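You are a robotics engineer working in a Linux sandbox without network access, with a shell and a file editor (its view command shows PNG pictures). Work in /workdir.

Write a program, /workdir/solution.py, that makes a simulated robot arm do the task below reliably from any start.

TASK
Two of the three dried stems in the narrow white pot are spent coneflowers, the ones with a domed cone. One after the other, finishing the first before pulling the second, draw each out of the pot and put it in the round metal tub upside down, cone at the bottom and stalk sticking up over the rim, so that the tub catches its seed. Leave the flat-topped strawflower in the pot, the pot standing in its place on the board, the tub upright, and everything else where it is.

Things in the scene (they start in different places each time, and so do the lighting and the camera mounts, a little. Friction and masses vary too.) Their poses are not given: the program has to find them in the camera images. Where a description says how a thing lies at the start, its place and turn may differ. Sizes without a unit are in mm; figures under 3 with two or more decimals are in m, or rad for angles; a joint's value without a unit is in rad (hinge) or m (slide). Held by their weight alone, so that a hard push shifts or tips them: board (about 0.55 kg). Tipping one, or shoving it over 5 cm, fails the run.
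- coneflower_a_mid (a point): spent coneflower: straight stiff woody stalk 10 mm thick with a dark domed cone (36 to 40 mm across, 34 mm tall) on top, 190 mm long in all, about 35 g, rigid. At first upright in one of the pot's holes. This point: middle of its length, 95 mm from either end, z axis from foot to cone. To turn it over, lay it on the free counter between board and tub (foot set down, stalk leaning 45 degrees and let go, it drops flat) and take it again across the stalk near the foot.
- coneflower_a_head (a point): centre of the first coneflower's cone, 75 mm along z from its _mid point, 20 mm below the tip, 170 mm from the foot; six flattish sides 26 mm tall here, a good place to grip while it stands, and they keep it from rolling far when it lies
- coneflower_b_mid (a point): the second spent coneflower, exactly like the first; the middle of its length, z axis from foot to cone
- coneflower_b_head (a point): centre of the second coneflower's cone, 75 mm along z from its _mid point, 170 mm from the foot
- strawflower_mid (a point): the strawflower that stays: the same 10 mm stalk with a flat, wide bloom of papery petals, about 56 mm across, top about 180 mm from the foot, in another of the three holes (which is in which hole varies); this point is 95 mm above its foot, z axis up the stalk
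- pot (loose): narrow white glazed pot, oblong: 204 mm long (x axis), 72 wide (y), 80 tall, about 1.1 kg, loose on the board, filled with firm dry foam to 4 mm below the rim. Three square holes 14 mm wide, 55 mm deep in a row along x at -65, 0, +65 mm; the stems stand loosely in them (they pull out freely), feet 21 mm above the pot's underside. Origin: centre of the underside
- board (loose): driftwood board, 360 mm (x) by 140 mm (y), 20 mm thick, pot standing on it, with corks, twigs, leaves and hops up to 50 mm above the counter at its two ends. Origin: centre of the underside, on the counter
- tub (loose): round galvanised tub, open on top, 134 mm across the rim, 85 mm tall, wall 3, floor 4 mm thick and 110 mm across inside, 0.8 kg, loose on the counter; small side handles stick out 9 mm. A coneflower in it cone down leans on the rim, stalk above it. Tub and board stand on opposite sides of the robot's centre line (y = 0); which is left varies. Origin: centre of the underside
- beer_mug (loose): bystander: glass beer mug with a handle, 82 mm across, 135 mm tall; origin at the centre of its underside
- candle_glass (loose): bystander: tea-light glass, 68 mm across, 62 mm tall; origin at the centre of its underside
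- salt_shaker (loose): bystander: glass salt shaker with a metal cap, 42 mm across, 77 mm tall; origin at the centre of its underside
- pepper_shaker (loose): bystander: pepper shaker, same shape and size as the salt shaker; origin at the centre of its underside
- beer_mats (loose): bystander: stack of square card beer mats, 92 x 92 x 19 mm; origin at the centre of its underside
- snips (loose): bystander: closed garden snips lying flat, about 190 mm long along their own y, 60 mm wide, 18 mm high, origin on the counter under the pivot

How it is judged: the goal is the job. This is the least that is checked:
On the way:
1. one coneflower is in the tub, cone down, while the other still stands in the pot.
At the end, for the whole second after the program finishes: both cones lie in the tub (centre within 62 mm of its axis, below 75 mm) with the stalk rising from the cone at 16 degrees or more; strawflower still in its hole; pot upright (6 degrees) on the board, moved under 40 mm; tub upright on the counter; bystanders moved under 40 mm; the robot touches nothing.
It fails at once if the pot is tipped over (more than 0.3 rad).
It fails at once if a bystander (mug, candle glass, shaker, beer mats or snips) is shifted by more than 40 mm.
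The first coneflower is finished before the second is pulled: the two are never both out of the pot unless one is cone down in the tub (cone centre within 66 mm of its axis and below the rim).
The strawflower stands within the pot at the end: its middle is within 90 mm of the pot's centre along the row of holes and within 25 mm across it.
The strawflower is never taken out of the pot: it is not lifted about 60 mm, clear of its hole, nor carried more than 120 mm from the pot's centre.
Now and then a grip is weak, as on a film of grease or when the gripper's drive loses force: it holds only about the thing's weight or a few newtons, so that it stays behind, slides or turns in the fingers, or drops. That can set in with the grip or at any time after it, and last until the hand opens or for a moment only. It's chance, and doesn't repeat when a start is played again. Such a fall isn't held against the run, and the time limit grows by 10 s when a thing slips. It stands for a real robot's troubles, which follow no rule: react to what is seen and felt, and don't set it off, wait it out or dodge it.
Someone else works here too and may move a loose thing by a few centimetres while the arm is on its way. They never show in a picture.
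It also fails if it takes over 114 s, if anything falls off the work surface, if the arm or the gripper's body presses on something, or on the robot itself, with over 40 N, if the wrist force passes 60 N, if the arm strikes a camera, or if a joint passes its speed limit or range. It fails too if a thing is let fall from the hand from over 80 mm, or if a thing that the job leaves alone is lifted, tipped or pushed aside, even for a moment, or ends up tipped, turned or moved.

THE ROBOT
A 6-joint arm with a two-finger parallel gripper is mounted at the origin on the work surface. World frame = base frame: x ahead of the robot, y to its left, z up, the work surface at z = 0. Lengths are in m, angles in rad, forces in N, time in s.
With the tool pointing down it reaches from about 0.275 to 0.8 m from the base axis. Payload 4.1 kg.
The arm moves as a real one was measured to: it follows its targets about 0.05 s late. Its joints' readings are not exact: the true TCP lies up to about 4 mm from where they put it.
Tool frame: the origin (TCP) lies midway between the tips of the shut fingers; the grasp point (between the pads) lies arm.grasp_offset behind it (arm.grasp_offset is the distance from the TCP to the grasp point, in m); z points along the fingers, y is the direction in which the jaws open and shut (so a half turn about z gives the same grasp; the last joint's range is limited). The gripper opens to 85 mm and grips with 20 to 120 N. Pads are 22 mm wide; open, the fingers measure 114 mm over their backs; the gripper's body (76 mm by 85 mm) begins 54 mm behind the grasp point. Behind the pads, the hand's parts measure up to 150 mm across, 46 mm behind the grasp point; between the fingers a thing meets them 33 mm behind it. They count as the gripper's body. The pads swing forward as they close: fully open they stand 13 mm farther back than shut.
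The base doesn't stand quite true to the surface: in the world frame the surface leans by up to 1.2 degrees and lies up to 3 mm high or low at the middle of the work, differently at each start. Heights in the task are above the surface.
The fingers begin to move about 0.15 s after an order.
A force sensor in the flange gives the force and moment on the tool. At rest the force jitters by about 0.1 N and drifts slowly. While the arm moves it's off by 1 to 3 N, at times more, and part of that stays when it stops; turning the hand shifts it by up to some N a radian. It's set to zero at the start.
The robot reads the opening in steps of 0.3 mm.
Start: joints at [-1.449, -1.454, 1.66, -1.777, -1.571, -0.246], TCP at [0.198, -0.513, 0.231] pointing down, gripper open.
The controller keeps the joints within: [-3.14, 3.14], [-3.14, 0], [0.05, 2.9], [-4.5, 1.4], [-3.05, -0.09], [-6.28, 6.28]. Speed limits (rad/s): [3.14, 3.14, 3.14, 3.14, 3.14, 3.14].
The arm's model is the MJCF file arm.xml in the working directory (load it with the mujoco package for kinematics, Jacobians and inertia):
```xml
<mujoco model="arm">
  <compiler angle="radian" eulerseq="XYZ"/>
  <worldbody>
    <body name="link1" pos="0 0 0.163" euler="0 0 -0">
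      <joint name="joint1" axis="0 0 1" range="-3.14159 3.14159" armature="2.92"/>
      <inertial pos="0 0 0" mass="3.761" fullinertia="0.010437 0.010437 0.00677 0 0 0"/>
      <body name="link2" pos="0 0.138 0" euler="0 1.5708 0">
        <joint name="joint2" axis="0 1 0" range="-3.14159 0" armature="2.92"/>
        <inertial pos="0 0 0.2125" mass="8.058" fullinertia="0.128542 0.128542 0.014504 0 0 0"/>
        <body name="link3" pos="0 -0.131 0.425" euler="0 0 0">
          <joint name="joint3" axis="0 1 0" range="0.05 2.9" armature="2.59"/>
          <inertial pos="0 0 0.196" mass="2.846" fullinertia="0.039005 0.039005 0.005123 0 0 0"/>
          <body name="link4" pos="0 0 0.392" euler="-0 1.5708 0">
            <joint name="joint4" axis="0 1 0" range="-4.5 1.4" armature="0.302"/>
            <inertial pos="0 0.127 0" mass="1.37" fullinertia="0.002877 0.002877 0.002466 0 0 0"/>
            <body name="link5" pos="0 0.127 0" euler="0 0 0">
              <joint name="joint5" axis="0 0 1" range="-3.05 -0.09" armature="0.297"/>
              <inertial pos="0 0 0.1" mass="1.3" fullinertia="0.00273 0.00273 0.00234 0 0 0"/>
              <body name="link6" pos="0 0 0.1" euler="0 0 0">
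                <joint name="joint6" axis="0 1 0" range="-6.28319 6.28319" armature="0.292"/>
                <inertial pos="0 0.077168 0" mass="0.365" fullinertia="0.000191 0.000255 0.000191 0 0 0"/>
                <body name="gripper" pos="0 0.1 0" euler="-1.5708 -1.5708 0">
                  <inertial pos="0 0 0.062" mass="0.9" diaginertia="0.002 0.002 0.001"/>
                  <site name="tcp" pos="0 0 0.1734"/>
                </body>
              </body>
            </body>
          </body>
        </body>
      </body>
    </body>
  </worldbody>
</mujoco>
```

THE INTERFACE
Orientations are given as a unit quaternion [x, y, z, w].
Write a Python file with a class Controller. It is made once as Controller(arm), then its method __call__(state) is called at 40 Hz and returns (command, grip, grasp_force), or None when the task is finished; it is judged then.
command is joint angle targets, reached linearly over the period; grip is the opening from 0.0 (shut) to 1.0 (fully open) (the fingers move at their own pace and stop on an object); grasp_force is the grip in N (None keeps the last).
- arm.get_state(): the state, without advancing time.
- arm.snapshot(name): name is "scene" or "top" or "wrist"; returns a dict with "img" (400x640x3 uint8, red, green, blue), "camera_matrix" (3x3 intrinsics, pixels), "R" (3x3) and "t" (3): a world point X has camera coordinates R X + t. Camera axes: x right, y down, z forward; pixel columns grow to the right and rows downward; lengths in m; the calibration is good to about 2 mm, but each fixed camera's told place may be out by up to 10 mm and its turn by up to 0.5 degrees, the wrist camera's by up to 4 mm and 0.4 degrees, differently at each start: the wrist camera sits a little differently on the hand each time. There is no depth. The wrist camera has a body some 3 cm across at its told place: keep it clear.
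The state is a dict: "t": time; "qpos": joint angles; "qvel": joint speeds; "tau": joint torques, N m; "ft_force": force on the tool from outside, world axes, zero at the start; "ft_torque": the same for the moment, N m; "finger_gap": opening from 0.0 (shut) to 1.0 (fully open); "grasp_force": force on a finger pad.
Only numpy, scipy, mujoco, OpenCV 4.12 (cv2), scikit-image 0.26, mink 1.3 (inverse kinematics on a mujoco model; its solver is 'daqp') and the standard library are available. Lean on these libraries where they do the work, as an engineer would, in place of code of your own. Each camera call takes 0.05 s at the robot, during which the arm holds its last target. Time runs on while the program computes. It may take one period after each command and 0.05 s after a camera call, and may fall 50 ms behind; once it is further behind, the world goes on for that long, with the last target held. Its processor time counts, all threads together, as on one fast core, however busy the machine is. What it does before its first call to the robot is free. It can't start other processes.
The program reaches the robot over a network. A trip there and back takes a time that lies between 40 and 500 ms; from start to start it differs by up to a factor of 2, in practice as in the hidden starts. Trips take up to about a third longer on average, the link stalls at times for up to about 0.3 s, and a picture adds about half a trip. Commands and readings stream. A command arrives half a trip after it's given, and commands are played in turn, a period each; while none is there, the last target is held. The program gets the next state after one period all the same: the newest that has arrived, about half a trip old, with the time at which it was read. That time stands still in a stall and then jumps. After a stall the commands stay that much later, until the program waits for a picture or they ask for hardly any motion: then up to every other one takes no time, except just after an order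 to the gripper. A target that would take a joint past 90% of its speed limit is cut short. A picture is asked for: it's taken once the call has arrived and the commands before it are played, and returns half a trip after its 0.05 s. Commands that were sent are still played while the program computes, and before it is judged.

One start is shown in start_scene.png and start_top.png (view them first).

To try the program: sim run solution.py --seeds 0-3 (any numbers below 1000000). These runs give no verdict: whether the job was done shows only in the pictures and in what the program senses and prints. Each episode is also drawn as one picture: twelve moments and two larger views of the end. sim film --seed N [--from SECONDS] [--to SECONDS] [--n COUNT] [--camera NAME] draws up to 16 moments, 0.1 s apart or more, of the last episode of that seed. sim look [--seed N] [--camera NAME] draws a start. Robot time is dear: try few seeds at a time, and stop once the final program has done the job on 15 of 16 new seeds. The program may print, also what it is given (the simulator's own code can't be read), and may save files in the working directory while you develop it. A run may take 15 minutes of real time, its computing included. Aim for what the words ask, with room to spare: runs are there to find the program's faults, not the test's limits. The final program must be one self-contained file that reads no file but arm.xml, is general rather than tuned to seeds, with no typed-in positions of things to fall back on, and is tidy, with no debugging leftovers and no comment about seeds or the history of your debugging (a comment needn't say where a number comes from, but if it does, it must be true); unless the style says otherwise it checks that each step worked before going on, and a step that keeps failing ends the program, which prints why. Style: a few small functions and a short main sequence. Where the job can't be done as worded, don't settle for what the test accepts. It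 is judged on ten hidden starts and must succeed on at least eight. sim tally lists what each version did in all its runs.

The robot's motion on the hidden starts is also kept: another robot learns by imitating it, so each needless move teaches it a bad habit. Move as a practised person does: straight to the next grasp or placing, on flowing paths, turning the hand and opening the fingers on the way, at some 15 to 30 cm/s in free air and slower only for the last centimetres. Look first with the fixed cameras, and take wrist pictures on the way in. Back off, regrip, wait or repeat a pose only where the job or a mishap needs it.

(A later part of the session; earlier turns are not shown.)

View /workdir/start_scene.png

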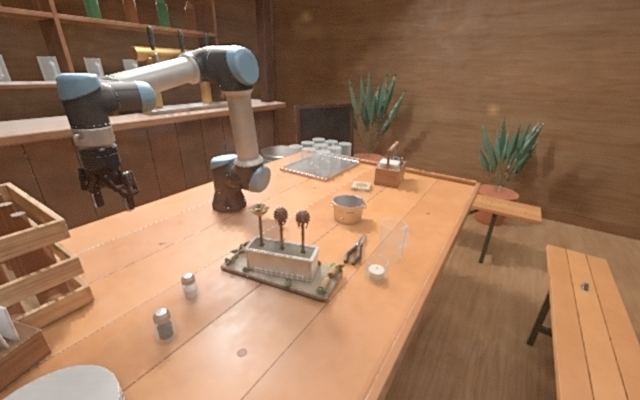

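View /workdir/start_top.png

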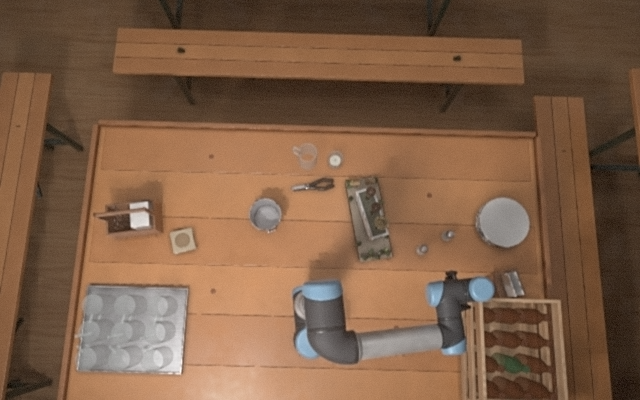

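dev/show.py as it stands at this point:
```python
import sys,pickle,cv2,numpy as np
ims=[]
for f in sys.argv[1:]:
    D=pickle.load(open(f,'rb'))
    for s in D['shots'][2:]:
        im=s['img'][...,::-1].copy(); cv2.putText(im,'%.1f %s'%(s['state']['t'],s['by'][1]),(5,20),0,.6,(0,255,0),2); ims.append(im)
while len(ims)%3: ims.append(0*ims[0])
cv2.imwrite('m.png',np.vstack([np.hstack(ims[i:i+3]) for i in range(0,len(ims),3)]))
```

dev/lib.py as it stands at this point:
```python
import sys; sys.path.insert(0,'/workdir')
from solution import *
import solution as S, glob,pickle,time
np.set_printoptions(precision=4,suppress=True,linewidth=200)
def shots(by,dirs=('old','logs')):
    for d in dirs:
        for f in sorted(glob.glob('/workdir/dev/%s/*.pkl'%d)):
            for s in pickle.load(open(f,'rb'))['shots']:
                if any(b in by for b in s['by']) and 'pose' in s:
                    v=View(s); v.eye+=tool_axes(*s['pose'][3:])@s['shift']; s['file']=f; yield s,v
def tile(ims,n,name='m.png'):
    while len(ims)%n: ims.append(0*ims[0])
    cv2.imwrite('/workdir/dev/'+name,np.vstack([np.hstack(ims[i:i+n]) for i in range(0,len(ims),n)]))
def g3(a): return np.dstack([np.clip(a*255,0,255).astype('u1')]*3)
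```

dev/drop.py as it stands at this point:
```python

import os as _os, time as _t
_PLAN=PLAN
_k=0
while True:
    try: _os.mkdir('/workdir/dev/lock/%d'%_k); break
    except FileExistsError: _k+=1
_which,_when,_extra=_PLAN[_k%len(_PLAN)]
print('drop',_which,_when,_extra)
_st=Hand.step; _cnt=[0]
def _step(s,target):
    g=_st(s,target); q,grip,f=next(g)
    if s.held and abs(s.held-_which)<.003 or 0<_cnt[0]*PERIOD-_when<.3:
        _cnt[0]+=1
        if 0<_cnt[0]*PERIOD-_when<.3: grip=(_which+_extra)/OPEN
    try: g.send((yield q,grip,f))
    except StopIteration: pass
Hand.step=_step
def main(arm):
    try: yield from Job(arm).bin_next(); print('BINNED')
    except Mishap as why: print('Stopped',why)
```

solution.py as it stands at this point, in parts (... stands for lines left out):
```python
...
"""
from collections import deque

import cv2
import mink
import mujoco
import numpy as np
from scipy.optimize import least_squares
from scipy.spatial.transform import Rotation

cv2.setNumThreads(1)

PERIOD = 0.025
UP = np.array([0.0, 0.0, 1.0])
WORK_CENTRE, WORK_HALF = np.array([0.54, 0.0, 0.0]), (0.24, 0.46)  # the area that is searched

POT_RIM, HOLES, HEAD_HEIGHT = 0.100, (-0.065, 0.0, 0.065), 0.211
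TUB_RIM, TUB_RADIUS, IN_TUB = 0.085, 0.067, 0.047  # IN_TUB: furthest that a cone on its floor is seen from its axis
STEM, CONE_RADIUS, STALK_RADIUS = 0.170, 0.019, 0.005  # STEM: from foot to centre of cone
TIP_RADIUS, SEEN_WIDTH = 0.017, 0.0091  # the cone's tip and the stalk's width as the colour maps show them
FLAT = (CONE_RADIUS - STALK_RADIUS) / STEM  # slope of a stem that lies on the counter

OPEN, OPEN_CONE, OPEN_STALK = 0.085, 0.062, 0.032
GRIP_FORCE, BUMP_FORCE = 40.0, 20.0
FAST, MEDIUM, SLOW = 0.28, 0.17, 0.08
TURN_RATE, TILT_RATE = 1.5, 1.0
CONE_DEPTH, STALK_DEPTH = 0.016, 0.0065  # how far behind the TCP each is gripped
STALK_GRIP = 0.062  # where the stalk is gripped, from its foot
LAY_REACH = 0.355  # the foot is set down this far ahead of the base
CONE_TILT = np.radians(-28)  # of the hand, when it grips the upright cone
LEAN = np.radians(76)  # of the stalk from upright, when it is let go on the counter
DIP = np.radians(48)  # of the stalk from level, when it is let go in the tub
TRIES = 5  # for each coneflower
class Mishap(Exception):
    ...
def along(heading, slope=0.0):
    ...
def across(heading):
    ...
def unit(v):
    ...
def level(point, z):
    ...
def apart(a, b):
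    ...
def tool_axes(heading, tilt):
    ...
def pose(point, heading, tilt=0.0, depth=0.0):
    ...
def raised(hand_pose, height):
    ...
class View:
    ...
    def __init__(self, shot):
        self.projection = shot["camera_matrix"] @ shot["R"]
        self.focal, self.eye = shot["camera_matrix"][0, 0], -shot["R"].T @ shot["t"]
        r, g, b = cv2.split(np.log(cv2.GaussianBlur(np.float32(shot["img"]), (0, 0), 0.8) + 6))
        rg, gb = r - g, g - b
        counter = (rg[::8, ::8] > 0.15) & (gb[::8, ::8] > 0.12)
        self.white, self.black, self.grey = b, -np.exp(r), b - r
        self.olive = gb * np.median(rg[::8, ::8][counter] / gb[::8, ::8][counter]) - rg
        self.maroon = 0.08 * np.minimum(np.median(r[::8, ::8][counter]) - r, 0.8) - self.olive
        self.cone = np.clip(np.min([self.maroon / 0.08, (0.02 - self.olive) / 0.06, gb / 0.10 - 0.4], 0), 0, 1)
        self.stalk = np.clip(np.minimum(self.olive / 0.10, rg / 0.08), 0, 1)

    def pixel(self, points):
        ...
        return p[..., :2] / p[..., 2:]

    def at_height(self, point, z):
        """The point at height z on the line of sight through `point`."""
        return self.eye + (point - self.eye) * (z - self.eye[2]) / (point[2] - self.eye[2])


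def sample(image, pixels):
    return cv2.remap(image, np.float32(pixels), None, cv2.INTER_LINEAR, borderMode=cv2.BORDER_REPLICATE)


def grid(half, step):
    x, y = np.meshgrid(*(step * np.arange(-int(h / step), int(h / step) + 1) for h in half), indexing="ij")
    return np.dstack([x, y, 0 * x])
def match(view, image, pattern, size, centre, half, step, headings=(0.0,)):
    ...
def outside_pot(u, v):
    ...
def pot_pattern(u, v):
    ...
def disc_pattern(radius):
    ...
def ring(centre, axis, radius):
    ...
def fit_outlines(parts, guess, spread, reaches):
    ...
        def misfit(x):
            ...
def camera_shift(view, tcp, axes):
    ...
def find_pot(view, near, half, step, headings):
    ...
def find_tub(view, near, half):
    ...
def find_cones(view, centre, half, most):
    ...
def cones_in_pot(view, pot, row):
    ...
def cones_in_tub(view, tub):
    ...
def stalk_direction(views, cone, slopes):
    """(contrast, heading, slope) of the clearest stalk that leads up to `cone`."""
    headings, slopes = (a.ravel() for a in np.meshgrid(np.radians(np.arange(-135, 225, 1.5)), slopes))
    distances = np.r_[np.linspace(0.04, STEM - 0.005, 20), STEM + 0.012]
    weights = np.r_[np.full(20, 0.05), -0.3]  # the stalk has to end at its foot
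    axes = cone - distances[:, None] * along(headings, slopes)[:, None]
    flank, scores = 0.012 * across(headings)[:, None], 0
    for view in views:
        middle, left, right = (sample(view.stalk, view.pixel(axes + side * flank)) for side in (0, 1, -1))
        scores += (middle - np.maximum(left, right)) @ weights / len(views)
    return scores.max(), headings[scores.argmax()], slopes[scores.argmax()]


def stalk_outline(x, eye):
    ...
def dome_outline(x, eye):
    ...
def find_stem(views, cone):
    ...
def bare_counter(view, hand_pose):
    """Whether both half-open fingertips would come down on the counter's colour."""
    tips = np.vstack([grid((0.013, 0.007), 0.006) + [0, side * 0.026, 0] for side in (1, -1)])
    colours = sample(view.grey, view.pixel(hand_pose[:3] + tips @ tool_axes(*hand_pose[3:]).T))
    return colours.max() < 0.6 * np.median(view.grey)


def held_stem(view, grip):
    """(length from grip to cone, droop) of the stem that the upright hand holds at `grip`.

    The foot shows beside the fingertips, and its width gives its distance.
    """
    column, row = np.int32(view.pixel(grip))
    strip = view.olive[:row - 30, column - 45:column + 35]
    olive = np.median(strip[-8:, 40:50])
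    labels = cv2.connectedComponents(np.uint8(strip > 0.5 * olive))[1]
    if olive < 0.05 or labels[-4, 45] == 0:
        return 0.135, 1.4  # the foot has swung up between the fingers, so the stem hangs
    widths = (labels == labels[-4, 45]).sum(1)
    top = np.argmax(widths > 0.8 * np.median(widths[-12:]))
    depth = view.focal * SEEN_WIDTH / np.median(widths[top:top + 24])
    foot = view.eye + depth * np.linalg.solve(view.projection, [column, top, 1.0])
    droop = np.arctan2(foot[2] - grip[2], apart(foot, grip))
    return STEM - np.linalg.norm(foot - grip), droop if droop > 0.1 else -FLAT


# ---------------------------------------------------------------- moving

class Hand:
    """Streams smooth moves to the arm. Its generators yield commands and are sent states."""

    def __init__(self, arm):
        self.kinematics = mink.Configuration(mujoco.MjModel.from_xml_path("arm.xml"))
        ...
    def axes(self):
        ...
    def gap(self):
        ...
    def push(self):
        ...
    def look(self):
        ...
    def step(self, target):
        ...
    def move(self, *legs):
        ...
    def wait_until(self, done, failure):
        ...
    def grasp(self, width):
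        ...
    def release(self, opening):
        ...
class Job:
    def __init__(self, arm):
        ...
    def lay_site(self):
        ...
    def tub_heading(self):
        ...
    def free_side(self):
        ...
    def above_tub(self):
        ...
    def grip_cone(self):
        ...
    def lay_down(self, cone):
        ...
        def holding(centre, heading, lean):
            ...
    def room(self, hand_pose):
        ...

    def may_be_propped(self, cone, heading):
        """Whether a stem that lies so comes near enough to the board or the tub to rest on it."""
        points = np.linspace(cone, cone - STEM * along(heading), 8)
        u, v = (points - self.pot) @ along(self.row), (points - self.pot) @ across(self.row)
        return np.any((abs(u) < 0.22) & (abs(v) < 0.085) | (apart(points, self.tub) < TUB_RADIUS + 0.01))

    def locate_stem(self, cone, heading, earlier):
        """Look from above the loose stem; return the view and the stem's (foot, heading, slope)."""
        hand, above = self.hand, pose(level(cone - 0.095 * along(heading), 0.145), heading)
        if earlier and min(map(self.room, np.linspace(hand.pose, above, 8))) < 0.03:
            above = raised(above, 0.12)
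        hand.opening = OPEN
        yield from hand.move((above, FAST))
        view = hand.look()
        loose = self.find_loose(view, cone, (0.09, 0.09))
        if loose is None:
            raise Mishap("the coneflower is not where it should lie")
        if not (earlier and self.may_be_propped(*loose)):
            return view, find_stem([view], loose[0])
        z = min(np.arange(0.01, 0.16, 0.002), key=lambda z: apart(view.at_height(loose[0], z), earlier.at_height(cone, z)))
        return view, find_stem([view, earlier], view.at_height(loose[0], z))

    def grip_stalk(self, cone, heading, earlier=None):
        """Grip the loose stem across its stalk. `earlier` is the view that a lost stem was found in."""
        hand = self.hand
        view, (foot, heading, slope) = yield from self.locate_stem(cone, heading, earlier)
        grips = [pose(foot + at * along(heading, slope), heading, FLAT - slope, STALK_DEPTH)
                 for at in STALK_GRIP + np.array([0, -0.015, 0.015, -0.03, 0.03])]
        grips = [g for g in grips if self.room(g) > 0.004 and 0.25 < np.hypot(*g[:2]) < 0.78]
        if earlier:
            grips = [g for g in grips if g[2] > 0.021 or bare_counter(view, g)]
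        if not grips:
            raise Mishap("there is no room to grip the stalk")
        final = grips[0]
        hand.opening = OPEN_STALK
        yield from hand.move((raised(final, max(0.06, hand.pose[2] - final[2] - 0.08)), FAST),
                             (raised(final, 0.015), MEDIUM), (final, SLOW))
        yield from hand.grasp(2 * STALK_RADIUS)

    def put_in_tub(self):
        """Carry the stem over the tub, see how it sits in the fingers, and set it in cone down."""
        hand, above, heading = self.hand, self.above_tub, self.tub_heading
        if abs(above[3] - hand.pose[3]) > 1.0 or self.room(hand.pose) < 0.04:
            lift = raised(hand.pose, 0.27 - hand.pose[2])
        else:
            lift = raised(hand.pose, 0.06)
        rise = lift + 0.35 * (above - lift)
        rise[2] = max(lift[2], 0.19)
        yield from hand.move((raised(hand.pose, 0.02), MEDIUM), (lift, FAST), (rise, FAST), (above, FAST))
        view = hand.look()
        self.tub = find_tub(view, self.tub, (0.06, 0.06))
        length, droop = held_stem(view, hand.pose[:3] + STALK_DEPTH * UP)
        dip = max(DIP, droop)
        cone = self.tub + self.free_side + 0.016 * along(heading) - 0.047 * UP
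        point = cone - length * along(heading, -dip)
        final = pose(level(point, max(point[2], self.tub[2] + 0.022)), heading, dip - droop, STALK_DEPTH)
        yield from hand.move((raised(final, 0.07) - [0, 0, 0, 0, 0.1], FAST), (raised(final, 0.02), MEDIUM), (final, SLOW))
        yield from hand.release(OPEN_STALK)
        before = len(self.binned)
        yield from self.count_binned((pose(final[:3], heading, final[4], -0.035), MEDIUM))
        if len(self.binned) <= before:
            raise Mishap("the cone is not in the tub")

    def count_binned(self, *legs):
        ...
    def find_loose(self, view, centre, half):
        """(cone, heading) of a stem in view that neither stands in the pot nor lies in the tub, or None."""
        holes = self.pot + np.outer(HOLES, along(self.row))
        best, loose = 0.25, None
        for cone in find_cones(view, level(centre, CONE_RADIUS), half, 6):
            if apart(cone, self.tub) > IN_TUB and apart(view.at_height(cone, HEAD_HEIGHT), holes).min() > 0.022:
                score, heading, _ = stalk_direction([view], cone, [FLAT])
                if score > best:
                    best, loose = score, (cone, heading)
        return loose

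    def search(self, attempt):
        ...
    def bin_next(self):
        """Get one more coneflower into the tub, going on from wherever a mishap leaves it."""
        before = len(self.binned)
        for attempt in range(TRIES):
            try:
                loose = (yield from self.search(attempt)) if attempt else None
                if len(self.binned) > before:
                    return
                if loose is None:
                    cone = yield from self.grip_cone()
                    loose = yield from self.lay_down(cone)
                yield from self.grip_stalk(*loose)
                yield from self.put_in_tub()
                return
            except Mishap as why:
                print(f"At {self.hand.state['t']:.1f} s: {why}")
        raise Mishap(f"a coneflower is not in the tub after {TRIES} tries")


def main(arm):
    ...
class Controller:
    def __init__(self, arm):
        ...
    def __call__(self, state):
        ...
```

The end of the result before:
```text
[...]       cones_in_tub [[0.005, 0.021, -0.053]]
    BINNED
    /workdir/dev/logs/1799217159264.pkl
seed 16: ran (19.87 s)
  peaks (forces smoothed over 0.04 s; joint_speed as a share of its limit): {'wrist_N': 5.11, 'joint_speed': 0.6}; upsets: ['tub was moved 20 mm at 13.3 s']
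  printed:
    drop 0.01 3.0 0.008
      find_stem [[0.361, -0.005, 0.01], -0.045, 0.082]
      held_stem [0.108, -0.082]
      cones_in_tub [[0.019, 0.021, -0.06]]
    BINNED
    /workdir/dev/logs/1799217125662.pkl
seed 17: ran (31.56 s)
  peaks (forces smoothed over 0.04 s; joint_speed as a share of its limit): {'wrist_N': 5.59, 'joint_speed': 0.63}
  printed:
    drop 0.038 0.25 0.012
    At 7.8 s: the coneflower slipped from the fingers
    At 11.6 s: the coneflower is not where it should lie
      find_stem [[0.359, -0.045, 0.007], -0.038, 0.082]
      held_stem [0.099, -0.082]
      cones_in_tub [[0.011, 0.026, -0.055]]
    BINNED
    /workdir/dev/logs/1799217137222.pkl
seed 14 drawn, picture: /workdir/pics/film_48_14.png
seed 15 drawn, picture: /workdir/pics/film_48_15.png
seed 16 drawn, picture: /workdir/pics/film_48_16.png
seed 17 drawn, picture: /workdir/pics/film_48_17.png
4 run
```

```bash
cd /workdir/dev; python show.py logs/*50032.pkl logs/*37222.pkl; cp m.png m2.png; python -c "
import cv2; a=cv2.imread('m2.png'); cv2.imwrite('m2.png',cv2.resize(a,None,fx=.7,fy=.7))"; cat > t11.py <<'E'
from lib import *
ims=[]
for s,v in shots(('put_in_tub',)):
    if 'count_binned' in s['by'] or s['state']['finger_gap']>.2: continue
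    g=s['pose'][:3]+[0,0,.0065]; c,r=np.int32(v.pixel(g)); r2=held_stem(v,g)
    print(s['file'][-9:],np.median(v.olive[r-38:r-30,c-5:c+5]).round(3),np.median(v.olive[r-120:r-110,c-5:c+5]).round(3),r2,s['state']['finger_gap']*85)
    ims.append(np.vstack([s['img'][40:330,c-50:c+50,::-1],g3(v.olive[40:330,c-50:c+50]*5+.2)]))
tile(ims[-18:],18)
E
python t11.py
```

View /workdir/dev/m.png

View /workdir/dev/m2.png

```text
84490.pkl 0.126 0.112 (np.float64(0.11264465844087868), -0.08235294117647057) 8.21135831381733
84490.pkl 0.127 0.12 (np.float64(0.10893729716047462), -0.08235294117647057) 8.21135831381733
13906.pkl 0.12 0.134 (np.float64(0.10742013919733885), -0.08235294117647057) 7.93764637002342
13906.pkl 0.13 0.113 (np.float64(0.10766630935265223), -0.08235294117647057) 8.21135831381733
36008.pkl 0.128 0.123 (np.float64(0.10892886587123665), -0.08235294117647057) 8.21135831381733
36008.pkl 0.124 0.122 (np.float64(0.10766974355096696), -0.08235294117647057) 8.21135831381733
41604.pkl 0.111 0.114 (np.float64(0.10723426940178028), -0.08235294117647057) 7.93764637002342
41604.pkl 0.133 0.12 (np.float64(0.10614558839621172), -0.08235294117647057) 7.93764637002342
42821.pkl 0.118 0.112 (np.float64(0.10732019474530666), -0.08235294117647057) 7.93764637002342
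42821.pkl 0.113 0.102 (np.float64(0.10760159743669823), -0.08235294117647057) 7.93764637002342
75205.pkl 0.12 0.109 (np.float64(0.10889150654141855), -0.08235294117647057) 8.21135831381733
79132.pkl 0.12 0.107 (np.float64(0.10781910294125857), -0.08235294117647057) 7.93764637002342
88281.pkl 0.124 0.124 (np.float64(0.10968966019595876), -0.08235294117647057) 7.93764637002342
93179.pkl 0.123 0.115 (np.float64(0.10807995941085138), -0.08235294117647057) 7.93764637002342
25662.pkl 0.103 0.098 (np.float64(0.10792406070430005), -0.08235294117647057) 7.93764637002342
37222.pkl 0.128 0.11 (np.float64(0.09920438959351151), -0.08235294117647057) 7.93764637002342
50032.pkl 0.045 0.058 (0.135, 1.4) 7.93764637002342
59264.pkl -0.019 -0.005 (0.135, 1.4) 0.0
59264.pkl 0.042 0.074 (0.135, 1.4) 7.93764637002342
59264.pkl 0.053 0.078 (np.float64(0.10737707235265836), -0.08235294117647057) 7.93764637002342
```

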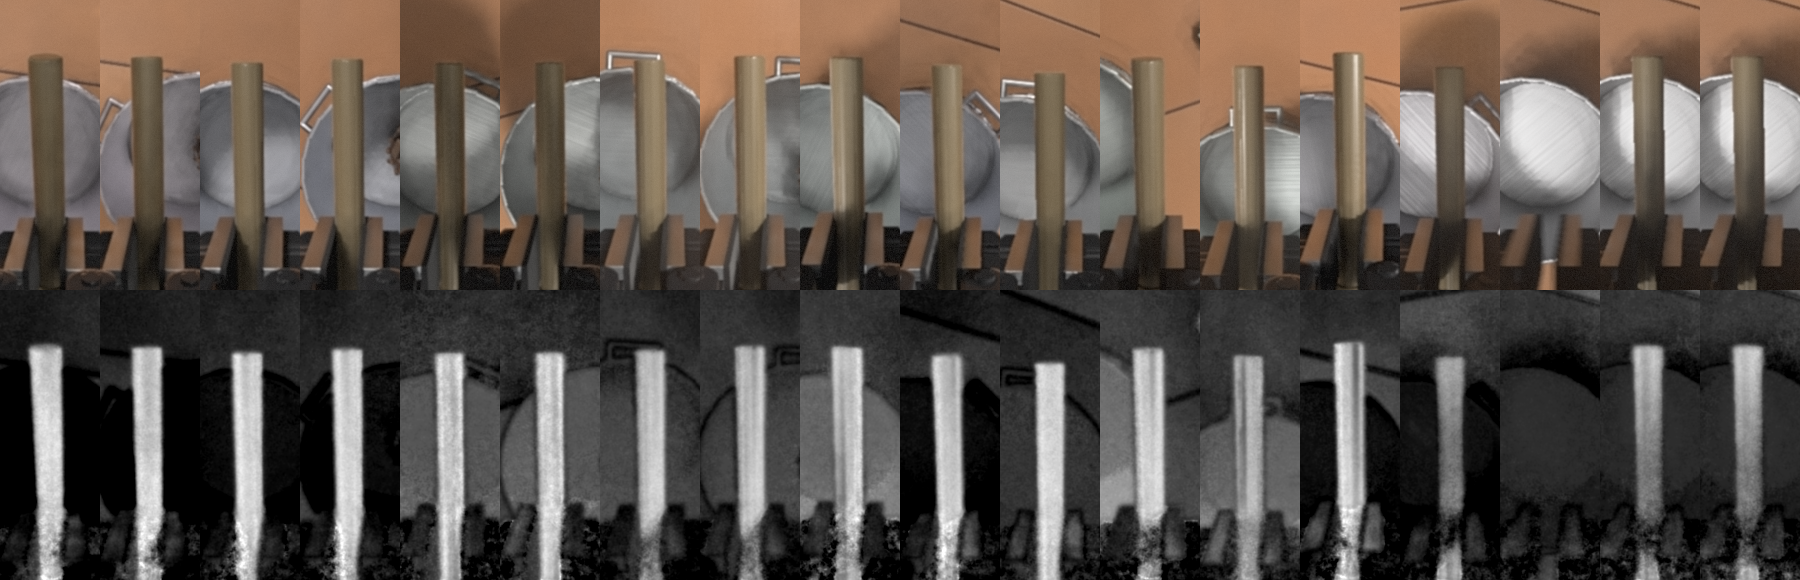

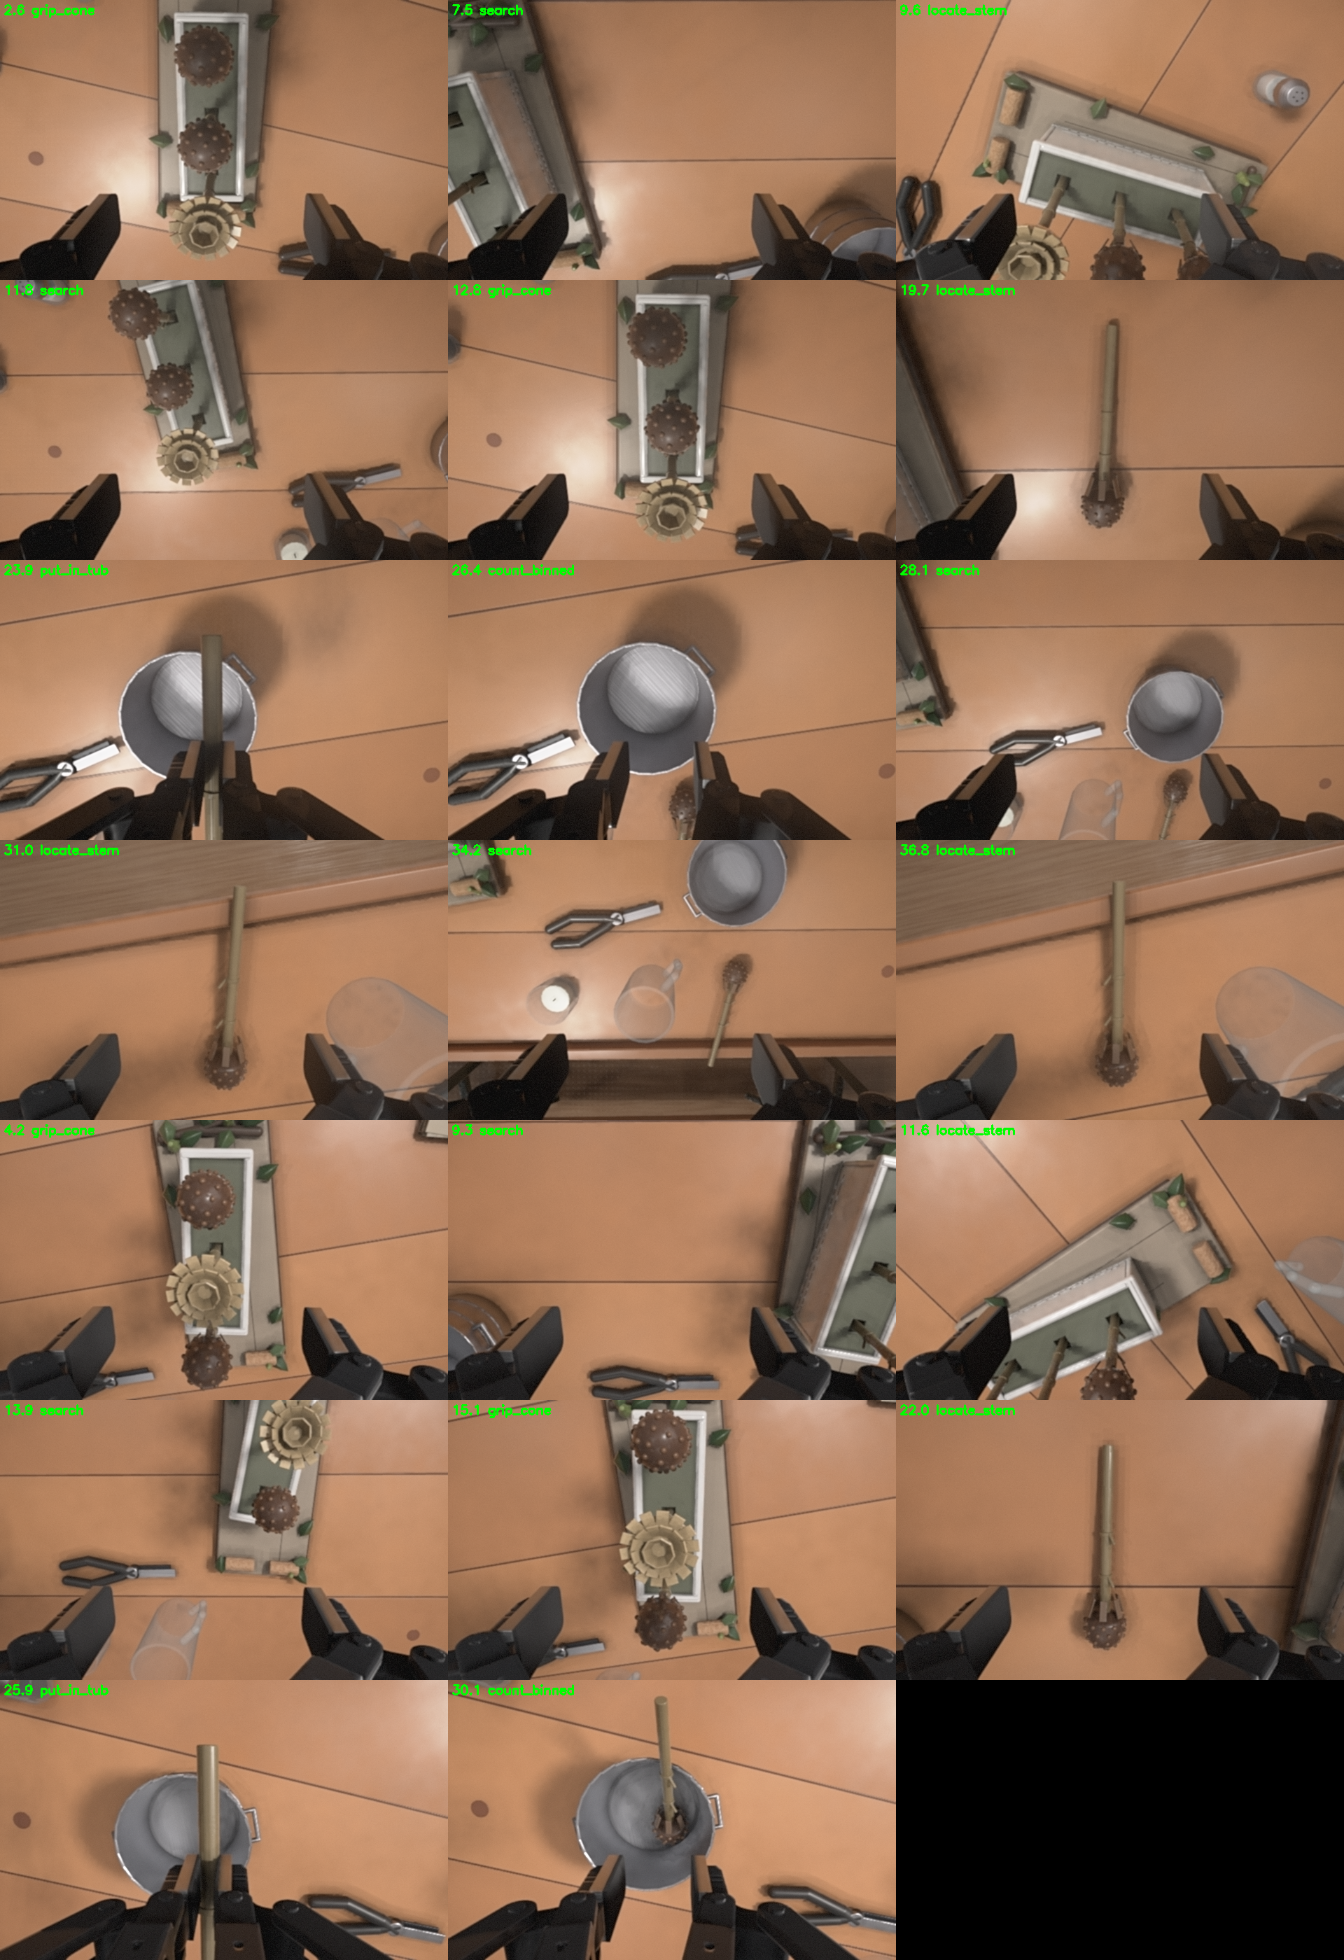

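```bash
cd /workdir; python - <<'E'
s=open('solution.py').read()
def rep(a,b):
    global s
    assert s.count(a)==1,a
    s=s.replace(a,b)
a=s.index("def held_stem("); b=s.index("# ---------------------------------------------------------------- moving")
s=s[:a]+'''def held_stem(view, tcp, heading):
    """(length from grip to cone, droop) of the stem in the upright hand, from the outline of its foot end."""
    def contrast(points, normal):
        inner, outer = (sample(view.chroma, view.pixel(points + step * normal)) for step in (-0.0007, 0.0007))
        return np.linalg.norm(inner - outer, axis=-1)

    butts, droops, offsets = (a.ravel() for a in np.meshgrid(
        np.arange(0.026, 0.105, 0.002), np.arange(-FLAT, 1.1, 0.06), np.linspace(-0.001, 0.001, 5)))
    side, back = across(heading), -along(heading, -droops)[:, None]
    axes = (tcp + STALK_DEPTH * UP + offsets[:, None, None] * side +
            butts[:, None, None] * np.linspace(0.95, 0.3, 12)[:, None] * back)
    shown = view.pixel(axes)[..., 1] < view.pixel(tcp - 0.014 * along(heading))[1]
    flanks = np.minimum(*(contrast(axes + s * SEEN_RADIUS * side, s * side) for s in (1, -1)))
    flanks = (flanks * shown).sum(1) / np.maximum(shown.sum(1), 3)
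    rims = axes[:, :1] + 0.05 * butts[:, None, None] * back - SEEN_RADIUS * along(heading, np.pi / 2 - droops)[:, None]
    best = np.argmax(flanks + 0.3 * contrast(rims, -along(heading))[:, 0])
    if flanks[best] < 0.025:
        return 0.135, 1.4  # the foot has swung up between the fingers, so the stem hangs
    return STEM - butts[best], droops[best] if droops[best] > 0.12 else -FLAT


'''+s[b:]
rep("TIP_RADIUS, SEEN_WIDTH = 0.017, 0.0091  # the cone's tip and the stalk's width as the colour maps show them","TIP_RADIUS, SEEN_RADIUS = 0.017, 0.0046  # of the cone's tip and the stalk, as the colour maps show them")
rep("held_stem(view, hand.pose[:3] + STALK_DEPTH * UP)","held_stem(view, hand.pose[:3], heading)")
rep("self.white, self.black, self.grey = b, -np.exp(r), b - r","self.white, self.black, self.grey, self.chroma = b, -np.exp(r), b - r, np.dstack([rg, gb])")
rep('''def sample(image, pixels):
    return cv2.remap(image, np.float32(pixels), None, cv2.INTER_LINEAR, borderMode=cv2.BORDER_REPLICATE)''',
'''def sample(image, pixels, border=cv2.BORDER_REPLICATE):
    return cv2.remap(image, np.float32(pixels), None, cv2.INTER_LINEAR, borderMode=border)''')
rep("(sample(view.stalk, view.pixel(axes + side * flank)) for side in (0, 1, -1))","(sample(view.stalk, view.pixel(axes + side * flank), cv2.BORDER_CONSTANT)\n                               for side in (0, 1, -1))")
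open('solution.py','w').write(s)
open('/tmp/x.py','w').write(s.replace("    if flanks[best] < 0.025:","    print(round(flanks[best],3),round(droops[best],2),offsets[best],end=' ')\n    if flanks[best] < 0.025:"))
E
cd dev; cat > t11.py <<'E'
from lib import *
sys.path.insert(0,'/tmp'); import x
ims=[]
for s,v in shots(('put_in_tub',),sys.argv[1:] or ('old','logs')):
    if 'count_binned' in s['by'] or s['state']['finger_gap']>.2: continue
    g=s['pose'][:3]+[0,0,.0065]; c,r=np.int32(v.pixel(g)); t=time.time(); r2=x.held_stem(v,s['pose'][:3],s['pose'][3])
    print(s['file'][-9:],np.round(r2,3),round(s['state']['finger_gap']*85),round(time.time()-t,3))
    ims.append(s['img'][40:,c-80:c+80,::-1])
tile(ims[-10:],min(10,len(ims)))
E
python t11.py
cat > t12.py <<'E'
from lib import *
for s,v in shots(('search',)):
    if 'count_binned' in s['by']: continue
    p=s['pose']; h=p[2]; out=[]
    om=S.match; sc=[]
    def m(*a,**k):
        r=om(*a,**k); sc.append(r[0]); return r
    S.match=m; C=find_cones(v,level(p[:3]+.06*along(0),.019),(.6*h,.9*h),6); S.match=om
    print(s['file'][-9:],s['state']['t'],[('%.2f/%.2f'%(a,stalk_direction([v],c,[FLAT])[0])) for a,c in zip(sc,C)])
E
python t12.py
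```

```text
0.202 0.22 0.0005 84490.pkl [0.144 0.218] 8 0.014
0.216 0.34 0.0005 84490.pkl [0.144 0.338] 8 0.013
0.225 0.16 0.0 13906.pkl [0.108 0.158] 8 0.013
0.247 0.04 -0.0005 13906.pkl [ 0.144 -0.082] 8 0.014
0.203 0.1 0.0 36008.pkl [ 0.108 -0.082] 8 0.018
0.237 0.16 0.0 36008.pkl [0.144 0.158] 8 0.013
0.189 -0.08 0.0005 41604.pkl [ 0.108 -0.082] 8 0.016
0.166 -0.08 0.0005 41604.pkl [ 0.108 -0.082] 8 0.017
0.158 0.16 0.001 42821.pkl [0.106 0.158] 8 0.018
0.186 0.22 0.0005 42821.pkl [0.136 0.218] 8 0.018
0.138 0.22 0.0005 75205.pkl [0.108 0.218] 8 0.018
0.175 -0.02 0.0 79132.pkl [ 0.108 -0.082] 8 0.014
0.209 -0.02 0.0 88281.pkl [ 0.142 -0.082] 8 0.014
0.101 0.16 0.0005 93179.pkl [0.108 0.158] 8 0.013
0.071 1.0 0.0 25662.pkl [0.066 0.998] 8 0.013
0.187 0.34 0.001 37222.pkl [0.138 0.338] 8 0.013
0.12 -0.02 0.0005 50032.pkl [ 0.11  -0.082] 8 0.014
0.001 0.88 0.0 59264.pkl [0.135 1.4  ] 0 0.018
0.132 -0.08 0.0 59264.pkl [ 0.108 -0.082] 8 0.017
0.132 -0.08 0.0 59264.pkl [ 0.108 -0.082] 8 0.013
36008.pkl 13.7 ['0.64/0.96', '0.49/0.24', '0.46/0.06', '0.40/0.04', '0.34/0.14', '0.37/0.27']
36008.pkl 35.5667 ['0.68/0.97', '0.56/0.88', '0.49/0.35', '0.47/0.04', '0.36/0.54', '0.36/0.08']
36008.pkl 38.9583 ['0.72/0.97', '0.50/0.06', '0.42/0.25', '0.37/0.12', '0.41/0.12']
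36008.pkl 42.6833 ['0.71/0.91', '0.51/0.05', '0.51/0.08', '0.42/0.06', '0.39/0.22', '0.38/0.08']
41604.pkl 27.3833 ['0.60/0.03', '0.45/0.21', '0.34/0.16', '0.31/0.19']
42821.pkl 32.675 ['0.80/0.80', '0.56/0.81', '0.55/0.10', '0.46/0.31', '0.45/0.16', '0.49/0.24']
75205.pkl 10.125 ['0.39/0.08', '0.43/0.09', '0.37/0.06', '0.38/0.89', '0.33/0.10', '0.33/0.11']
79132.pkl 11.125 ['0.85/0.87']
88281.pkl 9.5583 ['0.72/0.78', '0.37/0.02', '0.35/0.25', '0.34/0.27']
88281.pkl 16.975 ['0.75/0.78', '0.43/0.20', '0.42/0.16', '0.39/0.12', '0.38/0.05', '0.37/0.09']
93179.pkl 16.025 ['0.70/0.69', '0.51/0.19', '0.49/0.05', '0.48/0.04', '0.46/0.05', '0.43/0.04']
37222.pkl 9.325 ['0.48/0.27', '0.58/0.30', '0.60/0.45', '0.55/0.25', '0.51/0.22', '0.47/0.13']
37222.pkl 13.9167 ['0.54/0.06', '0.60/0.16', '0.33/0.10', '0.37/0.21', '0.32/0.07', '0.35/0.08']
50032.pkl 7.475 ['0.54/0.19', '0.53/0.24', '0.46/0.41', '0.48/0.26', '0.36/0.37', '0.35/0.25']
50032.pkl 11.8083 ['0.49/0.23', '0.48/0.10', '0.53/0.08', '0.45/0.31', '0.44/0.16', '0.42/0.21']
50032.pkl 28.1417 ['0.69/0.35', '0.36/0.04', '0.37/0.08', '0.36/0.15', '0.35/0.17', '0.35/0.07']
50032.pkl 34.1583 ['0.73/0.62', '0.46/0.10', '0.46/0.49', '0.41/0.20', '0.47/0.10', '0.44/0.06']
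59264.pkl 17.6167 ['0.55/0.51', '0.51/0.08', '0.51/0.06', '0.59/0.33', '0.46/0.22', '0.53/0.20']
59264.pkl 31.0333 ['0.64/0.80', '0.51/0.12', '0.52/0.09', '0.58/0.12', '0.42/0.18', '0.42/0.21']
```

```bash
cd /workdir; python - <<'E'
s=open('solution.py').read()
def rep(a,b):
    global s
    assert s.count(a)==1,a
    s=s.replace(a,b)
a=s.index("def held_stem("); b=s.index("# ---------------------------------------------------------------- moving")
s=s[:a]+'''def held_stem(view, tcp, heading):
    """(length from grip to cone, droop) of the stem in the upright hand.

    Its foot end shows beside the fingertips, and the stalk's width there gives its distance.
    """
    grip = tcp + STALK_DEPTH * UP
    column = int(view.pixel(grip + 0.02 * UP - 0.03 * along(heading))[0])
    bottom = int(view.pixel(tcp - 0.013 * along(heading))[1])
    strip = cv2.blur(view.chroma[bottom:0:-1, column - 42:column + 43], (1, 5))
    edges = np.linalg.norm(strip[:, 4:] - strip[:, :-4], axis=-1) * np.hanning(161)[40:121]
    left, right = edges[:, :37], edges[:, 44:]
    rows = np.argmin(np.r_[np.minimum(left.max(1), right.max(1)) > 0.035, False])
    if rows < 12:
        return 0.135, 1.4  # the foot has swung up between the fingers, so the stem hangs
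    widths = (44 + right.argmax(1) - left.argmax(1))[max(rows - 45, 0):rows - 5]
    depth = view.focal * SEEN_WIDTH / np.median(widths)
    foot = view.eye + depth * np.linalg.solve(view.projection, [column, bottom - rows, 1.0])
    droop = np.arctan2(foot[2] - grip[2], apart(foot, grip))
    return STEM - np.linalg.norm(foot - grip), droop if droop > 0.12 else -FLAT


'''+s[b:]
rep("TIP_RADIUS, SEEN_RADIUS = 0.017, 0.0046  # of the cone's tip and the stalk, as the colour maps show them","TIP_RADIUS, SEEN_WIDTH = 0.017, 0.0093  # the cone's tip and the stalk's width as the colour maps show them")
rep("best, loose = 0.25, None","best, loose = 0.5, None")
open('solution.py','w').write(s)
open('/tmp/x.py','w').write(s.replace("    return STEM - np.linalg.norm(foot","    print(rows,np.median(widths),round(droop,2),np.minimum(left.max(1), right.max(1))[:rows-5].min().round(3),np.minimum(left.max(1), right.max(1))[rows+3:rows+12].max().round(3),end=' ')\n    return STEM - np.linalg.norm(foot"))
E
cd dev; python t11.py; cat > t13.py <<'E'
from lib import *
om=S.match; sc=[]
def m(*a,**k):
    r=om(*a,**k); sc.append(round(r[0],2)); return r
S.match=m; A=[]
for s,v in shots(('grip_stalk','locate_stem','pick_up','_pick')):
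    sc.clear(); C=find_cones(v,level(s['pose'][:3]+.095*along(s['pose'][3]),.019),(.09,.09),6)
    A.append(max((round(stalk_direction([v],c,[FLAT])[0],2),a) for a,c in zip(sc,C)) if C else (0,0))
print('lying',np.array(sorted(A))[:8].tolist(),'min cone',sorted(a[1] for a in A)[:5],len(A))
for s,v in shots(('count_binned',)):
    tub=find_tub(v,s['pose'][:3],(.08,.08)); sc.clear(); C=find_cones(v, level(tub, 0.027), (0.06, 0.06), 3)
    print([(a,round(float(apart(c,tub)),3)) for a,c in zip(sc,C)],sc[len(C):],end=' | ')
print(); A=[]
for s,v in shots(('grip_cone','over_pot')):
    sc.clear(); p,r=find_pot(v,s['pose'][:3],(.06,.06),.002,s['pose'][3]+np.radians(np.arange(-16,17,2))); cones_in_pot(v,p,r); A.append(list(sc))
A=np.array(A); print('pot',A[:,0].min(),'cones',np.sort(A[:,1:][A[:,1:]>.4])[:4],'none',np.sort(A[:,1:][A[:,1:]<=.4])[-4:])
E
python t13.py
```

```text
132 27.0 -0.35 0.06 0.007 84490.pkl [ 0.11  -0.082] 8 0.001
143 27.0 -0.35 0.062 0.011 84490.pkl [ 0.106 -0.082] 8 0.001
150 32.0 -0.01 0.069 0.014 13906.pkl [ 0.107 -0.082] 8 0.001
150 27.0 -0.39 0.075 0.013 13906.pkl [ 0.104 -0.082] 8 0.001
145 30.0 -0.11 0.073 0.012 36008.pkl [ 0.108 -0.082] 8 0.001
149 36.0 0.25 0.072 0.007 36008.pkl [0.104 0.245] 8 0.001
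146 28.0 -0.29 0.067 0.017 41604.pkl [ 0.107 -0.082] 8 0.001
147 27.0 -0.38 0.064 0.014 41604.pkl [ 0.105 -0.082] 8 0.001
154 31.0 -0.04 0.057 0.006 42821.pkl [ 0.106 -0.082] 8 0.001
149 30.0 -0.11 0.078 0.007 42821.pkl [ 0.107 -0.082] 8 0.001
145 32.0 0.02 0.064 0.012 75205.pkl [ 0.109 -0.082] 8 0.002
143 29.5 -0.09 0.063 0.009 79132.pkl [ 0.107 -0.082] 8 0.001
139 28.0 -0.21 0.066 0.01 88281.pkl [ 0.108 -0.082] 8 0.001
147 32.0 0.03 0.065 0.008 93179.pkl [ 0.107 -0.082] 8 0.001
145 23.0 -0.7 0.081 0.012 25662.pkl [ 0.094 -0.082] 8 0.001
148 22.0 -0.79 0.084 0.008 37222.pkl [ 0.086 -0.082] 8 0.001
139 29.0 -0.16 0.044 0.013 50032.pkl [ 0.109 -0.082] 8 0.001
59264.pkl [0.135 1.4  ] 0 0.001
147 29.0 -0.2 0.046 0.01 59264.pkl [ 0.107 -0.082] 8 0.001
146 29.0 -0.2 0.048 0.018 59264.pkl [ 0.108 -0.082] 8 0.001
lying [[0.0, 0.0], [0.3, 0.33], [0.77, 0.78], [0.81, 0.76], [0.83, 0.79], [0.84, 0.89], [0.85, 0.75], [0.86, 0.8]] min cone [0, 0.33, 0.51, 0.51, 0.53] 43
[(0.52, 0.02)] [0.18] | [(0.54, 0.028), (0.56, 0.02)] [0.15] | [(0.57, 0.01)] [0.26] | [(0.51, 0.028), (0.57, 0.012)] [0.18] | [(0.6, 0.029)] [0.29] | [(0.53, 0.032), (0.61, 0.029), (0.36, 0.076)] [] | [(0.55, 0.032)] [0.18] | [(0.5, 0.026), (0.58, 0.031)] [0.27] | [(0.52, 0.025)] [0.15] | [(0.53, 0.024)] [0.17] | [(0.68, 0.024)] [0.14] | [(0.48, 0.023)] [0.16] | [(0.47, 0.028), (0.31, 0.074)] [0.14] | [(0.63, 0.028)] [0.12] | [] [0.28] | [(0.45, 0.083), (0.31, 0.063), (0.31, 0.064)] [] | [(0.4, 0.083), (0.4, 0.022), (0.35, 0.063)] [] | 
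pot 0.35 cones [0.66 0.66 0.72 0.73] none [0.01 0.01 0.01 0.03]
```

```bash
cd /workdir; python - <<'E'
s=open('solution.py').read()
a=s.index("    strip = cv2.blur(view.chroma"); b=s.index("    foot = view.eye + depth")
s=s[:a]+'''    strip = np.s_[bottom:0:-1, column - 42:column + 43]
    chroma = cv2.blur(view.chroma[strip], (1, 5))
    edges = np.linalg.norm(chroma[:, 4:] - chroma[:, :-4], axis=-1)
    rows = np.argmin(np.r_[np.minimum(edges[:, :37].max(1), edges[:, 44:].max(1)) > 0.033, False])
    if rows < 12:
        return 0.135, 1.4  # the foot has swung up between the fingers, so the stem hangs
    profile = grey_closing(np.median(view.olive[strip][max(rows - 30, 0):rows - 5], 0), 7)
    width = sum(np.argmax(half < (half[:8].mean() + half.min()) / 2) for half in (profile[42:], profile[41::-1]))
    depth = min(view.focal * SEEN_WIDTH / max(width, 1), np.linalg.norm(grip - view.eye) - 0.02)
'''+s[b:]
s=s.replace("from scipy.optimize","from scipy.ndimage import grey_closing\nfrom scipy.optimize")
open('solution.py','w').write(s)
open('/tmp/x.py','w').write(s.replace("    return STEM - np.linalg.norm(foot","    print(rows,width,round(depth,3),round(droop,2),np.minimum(edges[:, :37].max(1), edges[:, 44:].max(1))[:rows-5].min().round(3),np.minimum(edges[:, :37].max(1), edges[:, 44:].max(1))[rows+3:rows+12].max().round(3),end=' ')\n    return STEM - np.linalg.norm(foot"))
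E
cd dev; python t11.py
```

```text
132 29 0.133 -0.01 0.069 0.008 84490.pkl [ 0.111 -0.082] 8 0.002
144 31 0.133 -0.02 0.072 0.008 84490.pkl [ 0.108 -0.082] 8 0.002
150 32 0.129 -0.01 0.074 0.016 13906.pkl [ 0.107 -0.082] 8 0.003
150 30 0.13 -0.02 0.077 0.014 13906.pkl [ 0.107 -0.082] 8 0.002
145 29 0.132 -0.02 0.077 0.012 36008.pkl [ 0.108 -0.082] 8 0.002
149 30 0.132 -0.03 0.075 0.007 36008.pkl [ 0.107 -0.082] 8 0.002
147 29 0.131 -0.03 0.07 0.015 41604.pkl [ 0.108 -0.082] 8 0.002
147 29 0.131 -0.03 0.064 0.014 41604.pkl [ 0.108 -0.082] 8 0.002
155 28 0.132 -0.03 0.066 0.009 42821.pkl [ 0.105 -0.082] 8 0.002
149 29 0.132 -0.02 0.091 0.008 42821.pkl [ 0.107 -0.082] 8 0.002
146 31 0.131 -0.01 0.076 0.012 75205.pkl [ 0.108 -0.082] 8 0.002
143 30 0.136 -0.03 0.065 0.011 79132.pkl [ 0.107 -0.082] 8 0.002
140 28 0.136 -0.02 0.074 0.007 88281.pkl [ 0.108 -0.082] 8 0.001
147 30 0.132 -0.02 0.075 0.011 93179.pkl [ 0.107 -0.082] 8 0.002
146 29 0.133 -0.03 0.082 0.01 25662.pkl [ 0.108 -0.082] 8 0.002
148 30 0.131 -0.01 0.09 0.009 37222.pkl [ 0.108 -0.082] 8 0.001
140 29 0.134 -0.02 0.045 0.014 50032.pkl [ 0.109 -0.082] 8 0.001
59264.pkl [0.135 1.4  ] 0 0.001
147 30 0.132 -0.02 0.055 0.011 59264.pkl [ 0.108 -0.082] 8 0.001
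147 30 0.132 -0.02 0.057 0.014 59264.pkl [ 0.108 -0.082] 8 0.001
```

```bash
cd /workdir; python - <<'E'
s=open('solution.py').read()
def rep(a,b):
    global s
    assert s.count(a)==1,a
    s=s.replace(a,b)
rep('''    rows = np.argmin(np.r_[np.minimum(edges[:, :37].max(1), edges[:, 44:].max(1)) > 0.033, False])
    if rows < 12:
''','''    edged = median_filter(np.minimum(edges[:, :37].max(1), edges[:, 44:].max(1)), 15) > 0.028
    start = np.argmax(edged[:50])
    rows = start + np.argmin(np.r_[edged[start:], False])
    if rows - start < 12:
''')
rep("import grey_closing","import grey_closing, median_filter")
open('solution.py','w').write(s); open('/tmp/x.py','w').write(s)
E
(cd dev; python t11.py | awk '{printf "%s %s %s| ",$2,$3,$4}')
cat > dev/pivot.py <<'E'

import os as _os
_k=0
while True:
    try: _os.mkdir('/workdir/dev/lock/%d'%_k); break
    except FileExistsError: _k+=1
_ang=(.35,.6,.85)[_k%3]; print('pivot',_ang)
GRIP_FORCE=20.
_gs=Job.grip_stalk
def _g(self,*a):
    yield from _gs(self,*a); h=self.hand; p=h.pose[:3]+STALK_DEPTH*UP
    yield from h.move((pose(p+.004*UP,h.pose[3],-.2,STALK_DEPTH),.01),(pose(p+.007*UP,h.pose[3],-_ang,STALK_DEPTH),.01))
Job.grip_stalk=_g
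def main(arm):
    try: yield from Job(arm).bin_next(); print('BINNED')
    except Mishap as why: print('Stopped',why)
E
rm -rf dev/lock; mkdir dev/lock; mv dev/logs/* dev/old; cat solution.py dev/pivot.py dev/hook.py > dev/run.py; sim run dev/run.py --seeds 14,15,18; cd dev; python t11.py logs
```

View /workdir/dev/m.png

```text
[ 0.111 -0.082]| [ 0.108 -0.082]| [ 0.107 -0.082]| [ 0.107 -0.082]| [ 0.108 -0.082]| [ 0.107 -0.082]| [ 0.107 -0.082]| [ 0.107 -0.082]| [ 0.105 -0.082]| [ 0.107 -0.082]| [ 0.108 -0.082]| [ 0.107 -0.082]| [ 0.108 -0.082]| [ 0.107 -0.082]| [ 0.108 -0.082]| [ 0.108 -0.082]| [ 0.109 -0.082]| [0.135 1.4 ]| [ 0.107 -0.082]| [ 0.107 -0.082]| seed 14: ran (19.39 s)
  peaks (forces smoothed over 0.04 s; joint_speed as a share of its limit): {'wrist_N': 3.97, 'joint_speed': 0.57}
  printed:
    pivot 0.6
      find_stem [[0.357, -0.042, 0.008], 0.093, 0.082]
      held_stem [0.11, 0.139]
      cones_in_tub [[0.004, 0.019, -0.059]]
    BINNED
    /workdir/dev/logs/1799217384859.pkl
seed 15: ran (36.03 s, 0.05 s of it while the program computed)
  peaks (forces smoothed over 0.04 s; joint_speed as a share of its limit): {'wrist_N': 4.63, 'joint_speed': 0.49}
  printed:
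    pivot 0.35
      find_stem [[0.357, -0.001, 0.006], 0.026, 0.082]
      held_stem [0.107, -0.082]
      cones_in_tub []
    At 20.9 s: the cone is not in the tub
      cones_in_tub []
    At 26.3 s: 1 cones are seen in the pot and 0 in the tub
    At 28.9 s: 1 cones are seen in the pot and 0 in the tub
    At 31.6 s: 1 cones are seen in the pot and 0 in the tub
    At 34.6 s: 1 cones are seen in the pot and 0 in the tub
    Stopped a coneflower is not in the tub after 5 tries
    /workdir/dev/logs/1799217421487.pkl
seed 18: stopped at 13.26 s: the arm or the gripper's body pressed on something with over 40 N (13.26 s)
  peaks (forces smoothed over 0.04 s; joint_speed as a share of its limit): {'wrist_N': 10.99, 'joint_speed': 0.9}
  printed:
    pivot 0.85
      find_stem [[0.345, 0.066, 0.011], 0.056, 0.082]
seed 14 drawn, picture: /workdir/pics/film_51_14.png
seed 15 drawn, picture: /workdir/pics/film_51_15.png
seed 18 drawn, picture: /workdir/pics/film_51_18.png
3 run
84859.pkl [0.11  0.139] 9 0.003
21487.pkl [ 0.107 -0.082] 9 0.002
```

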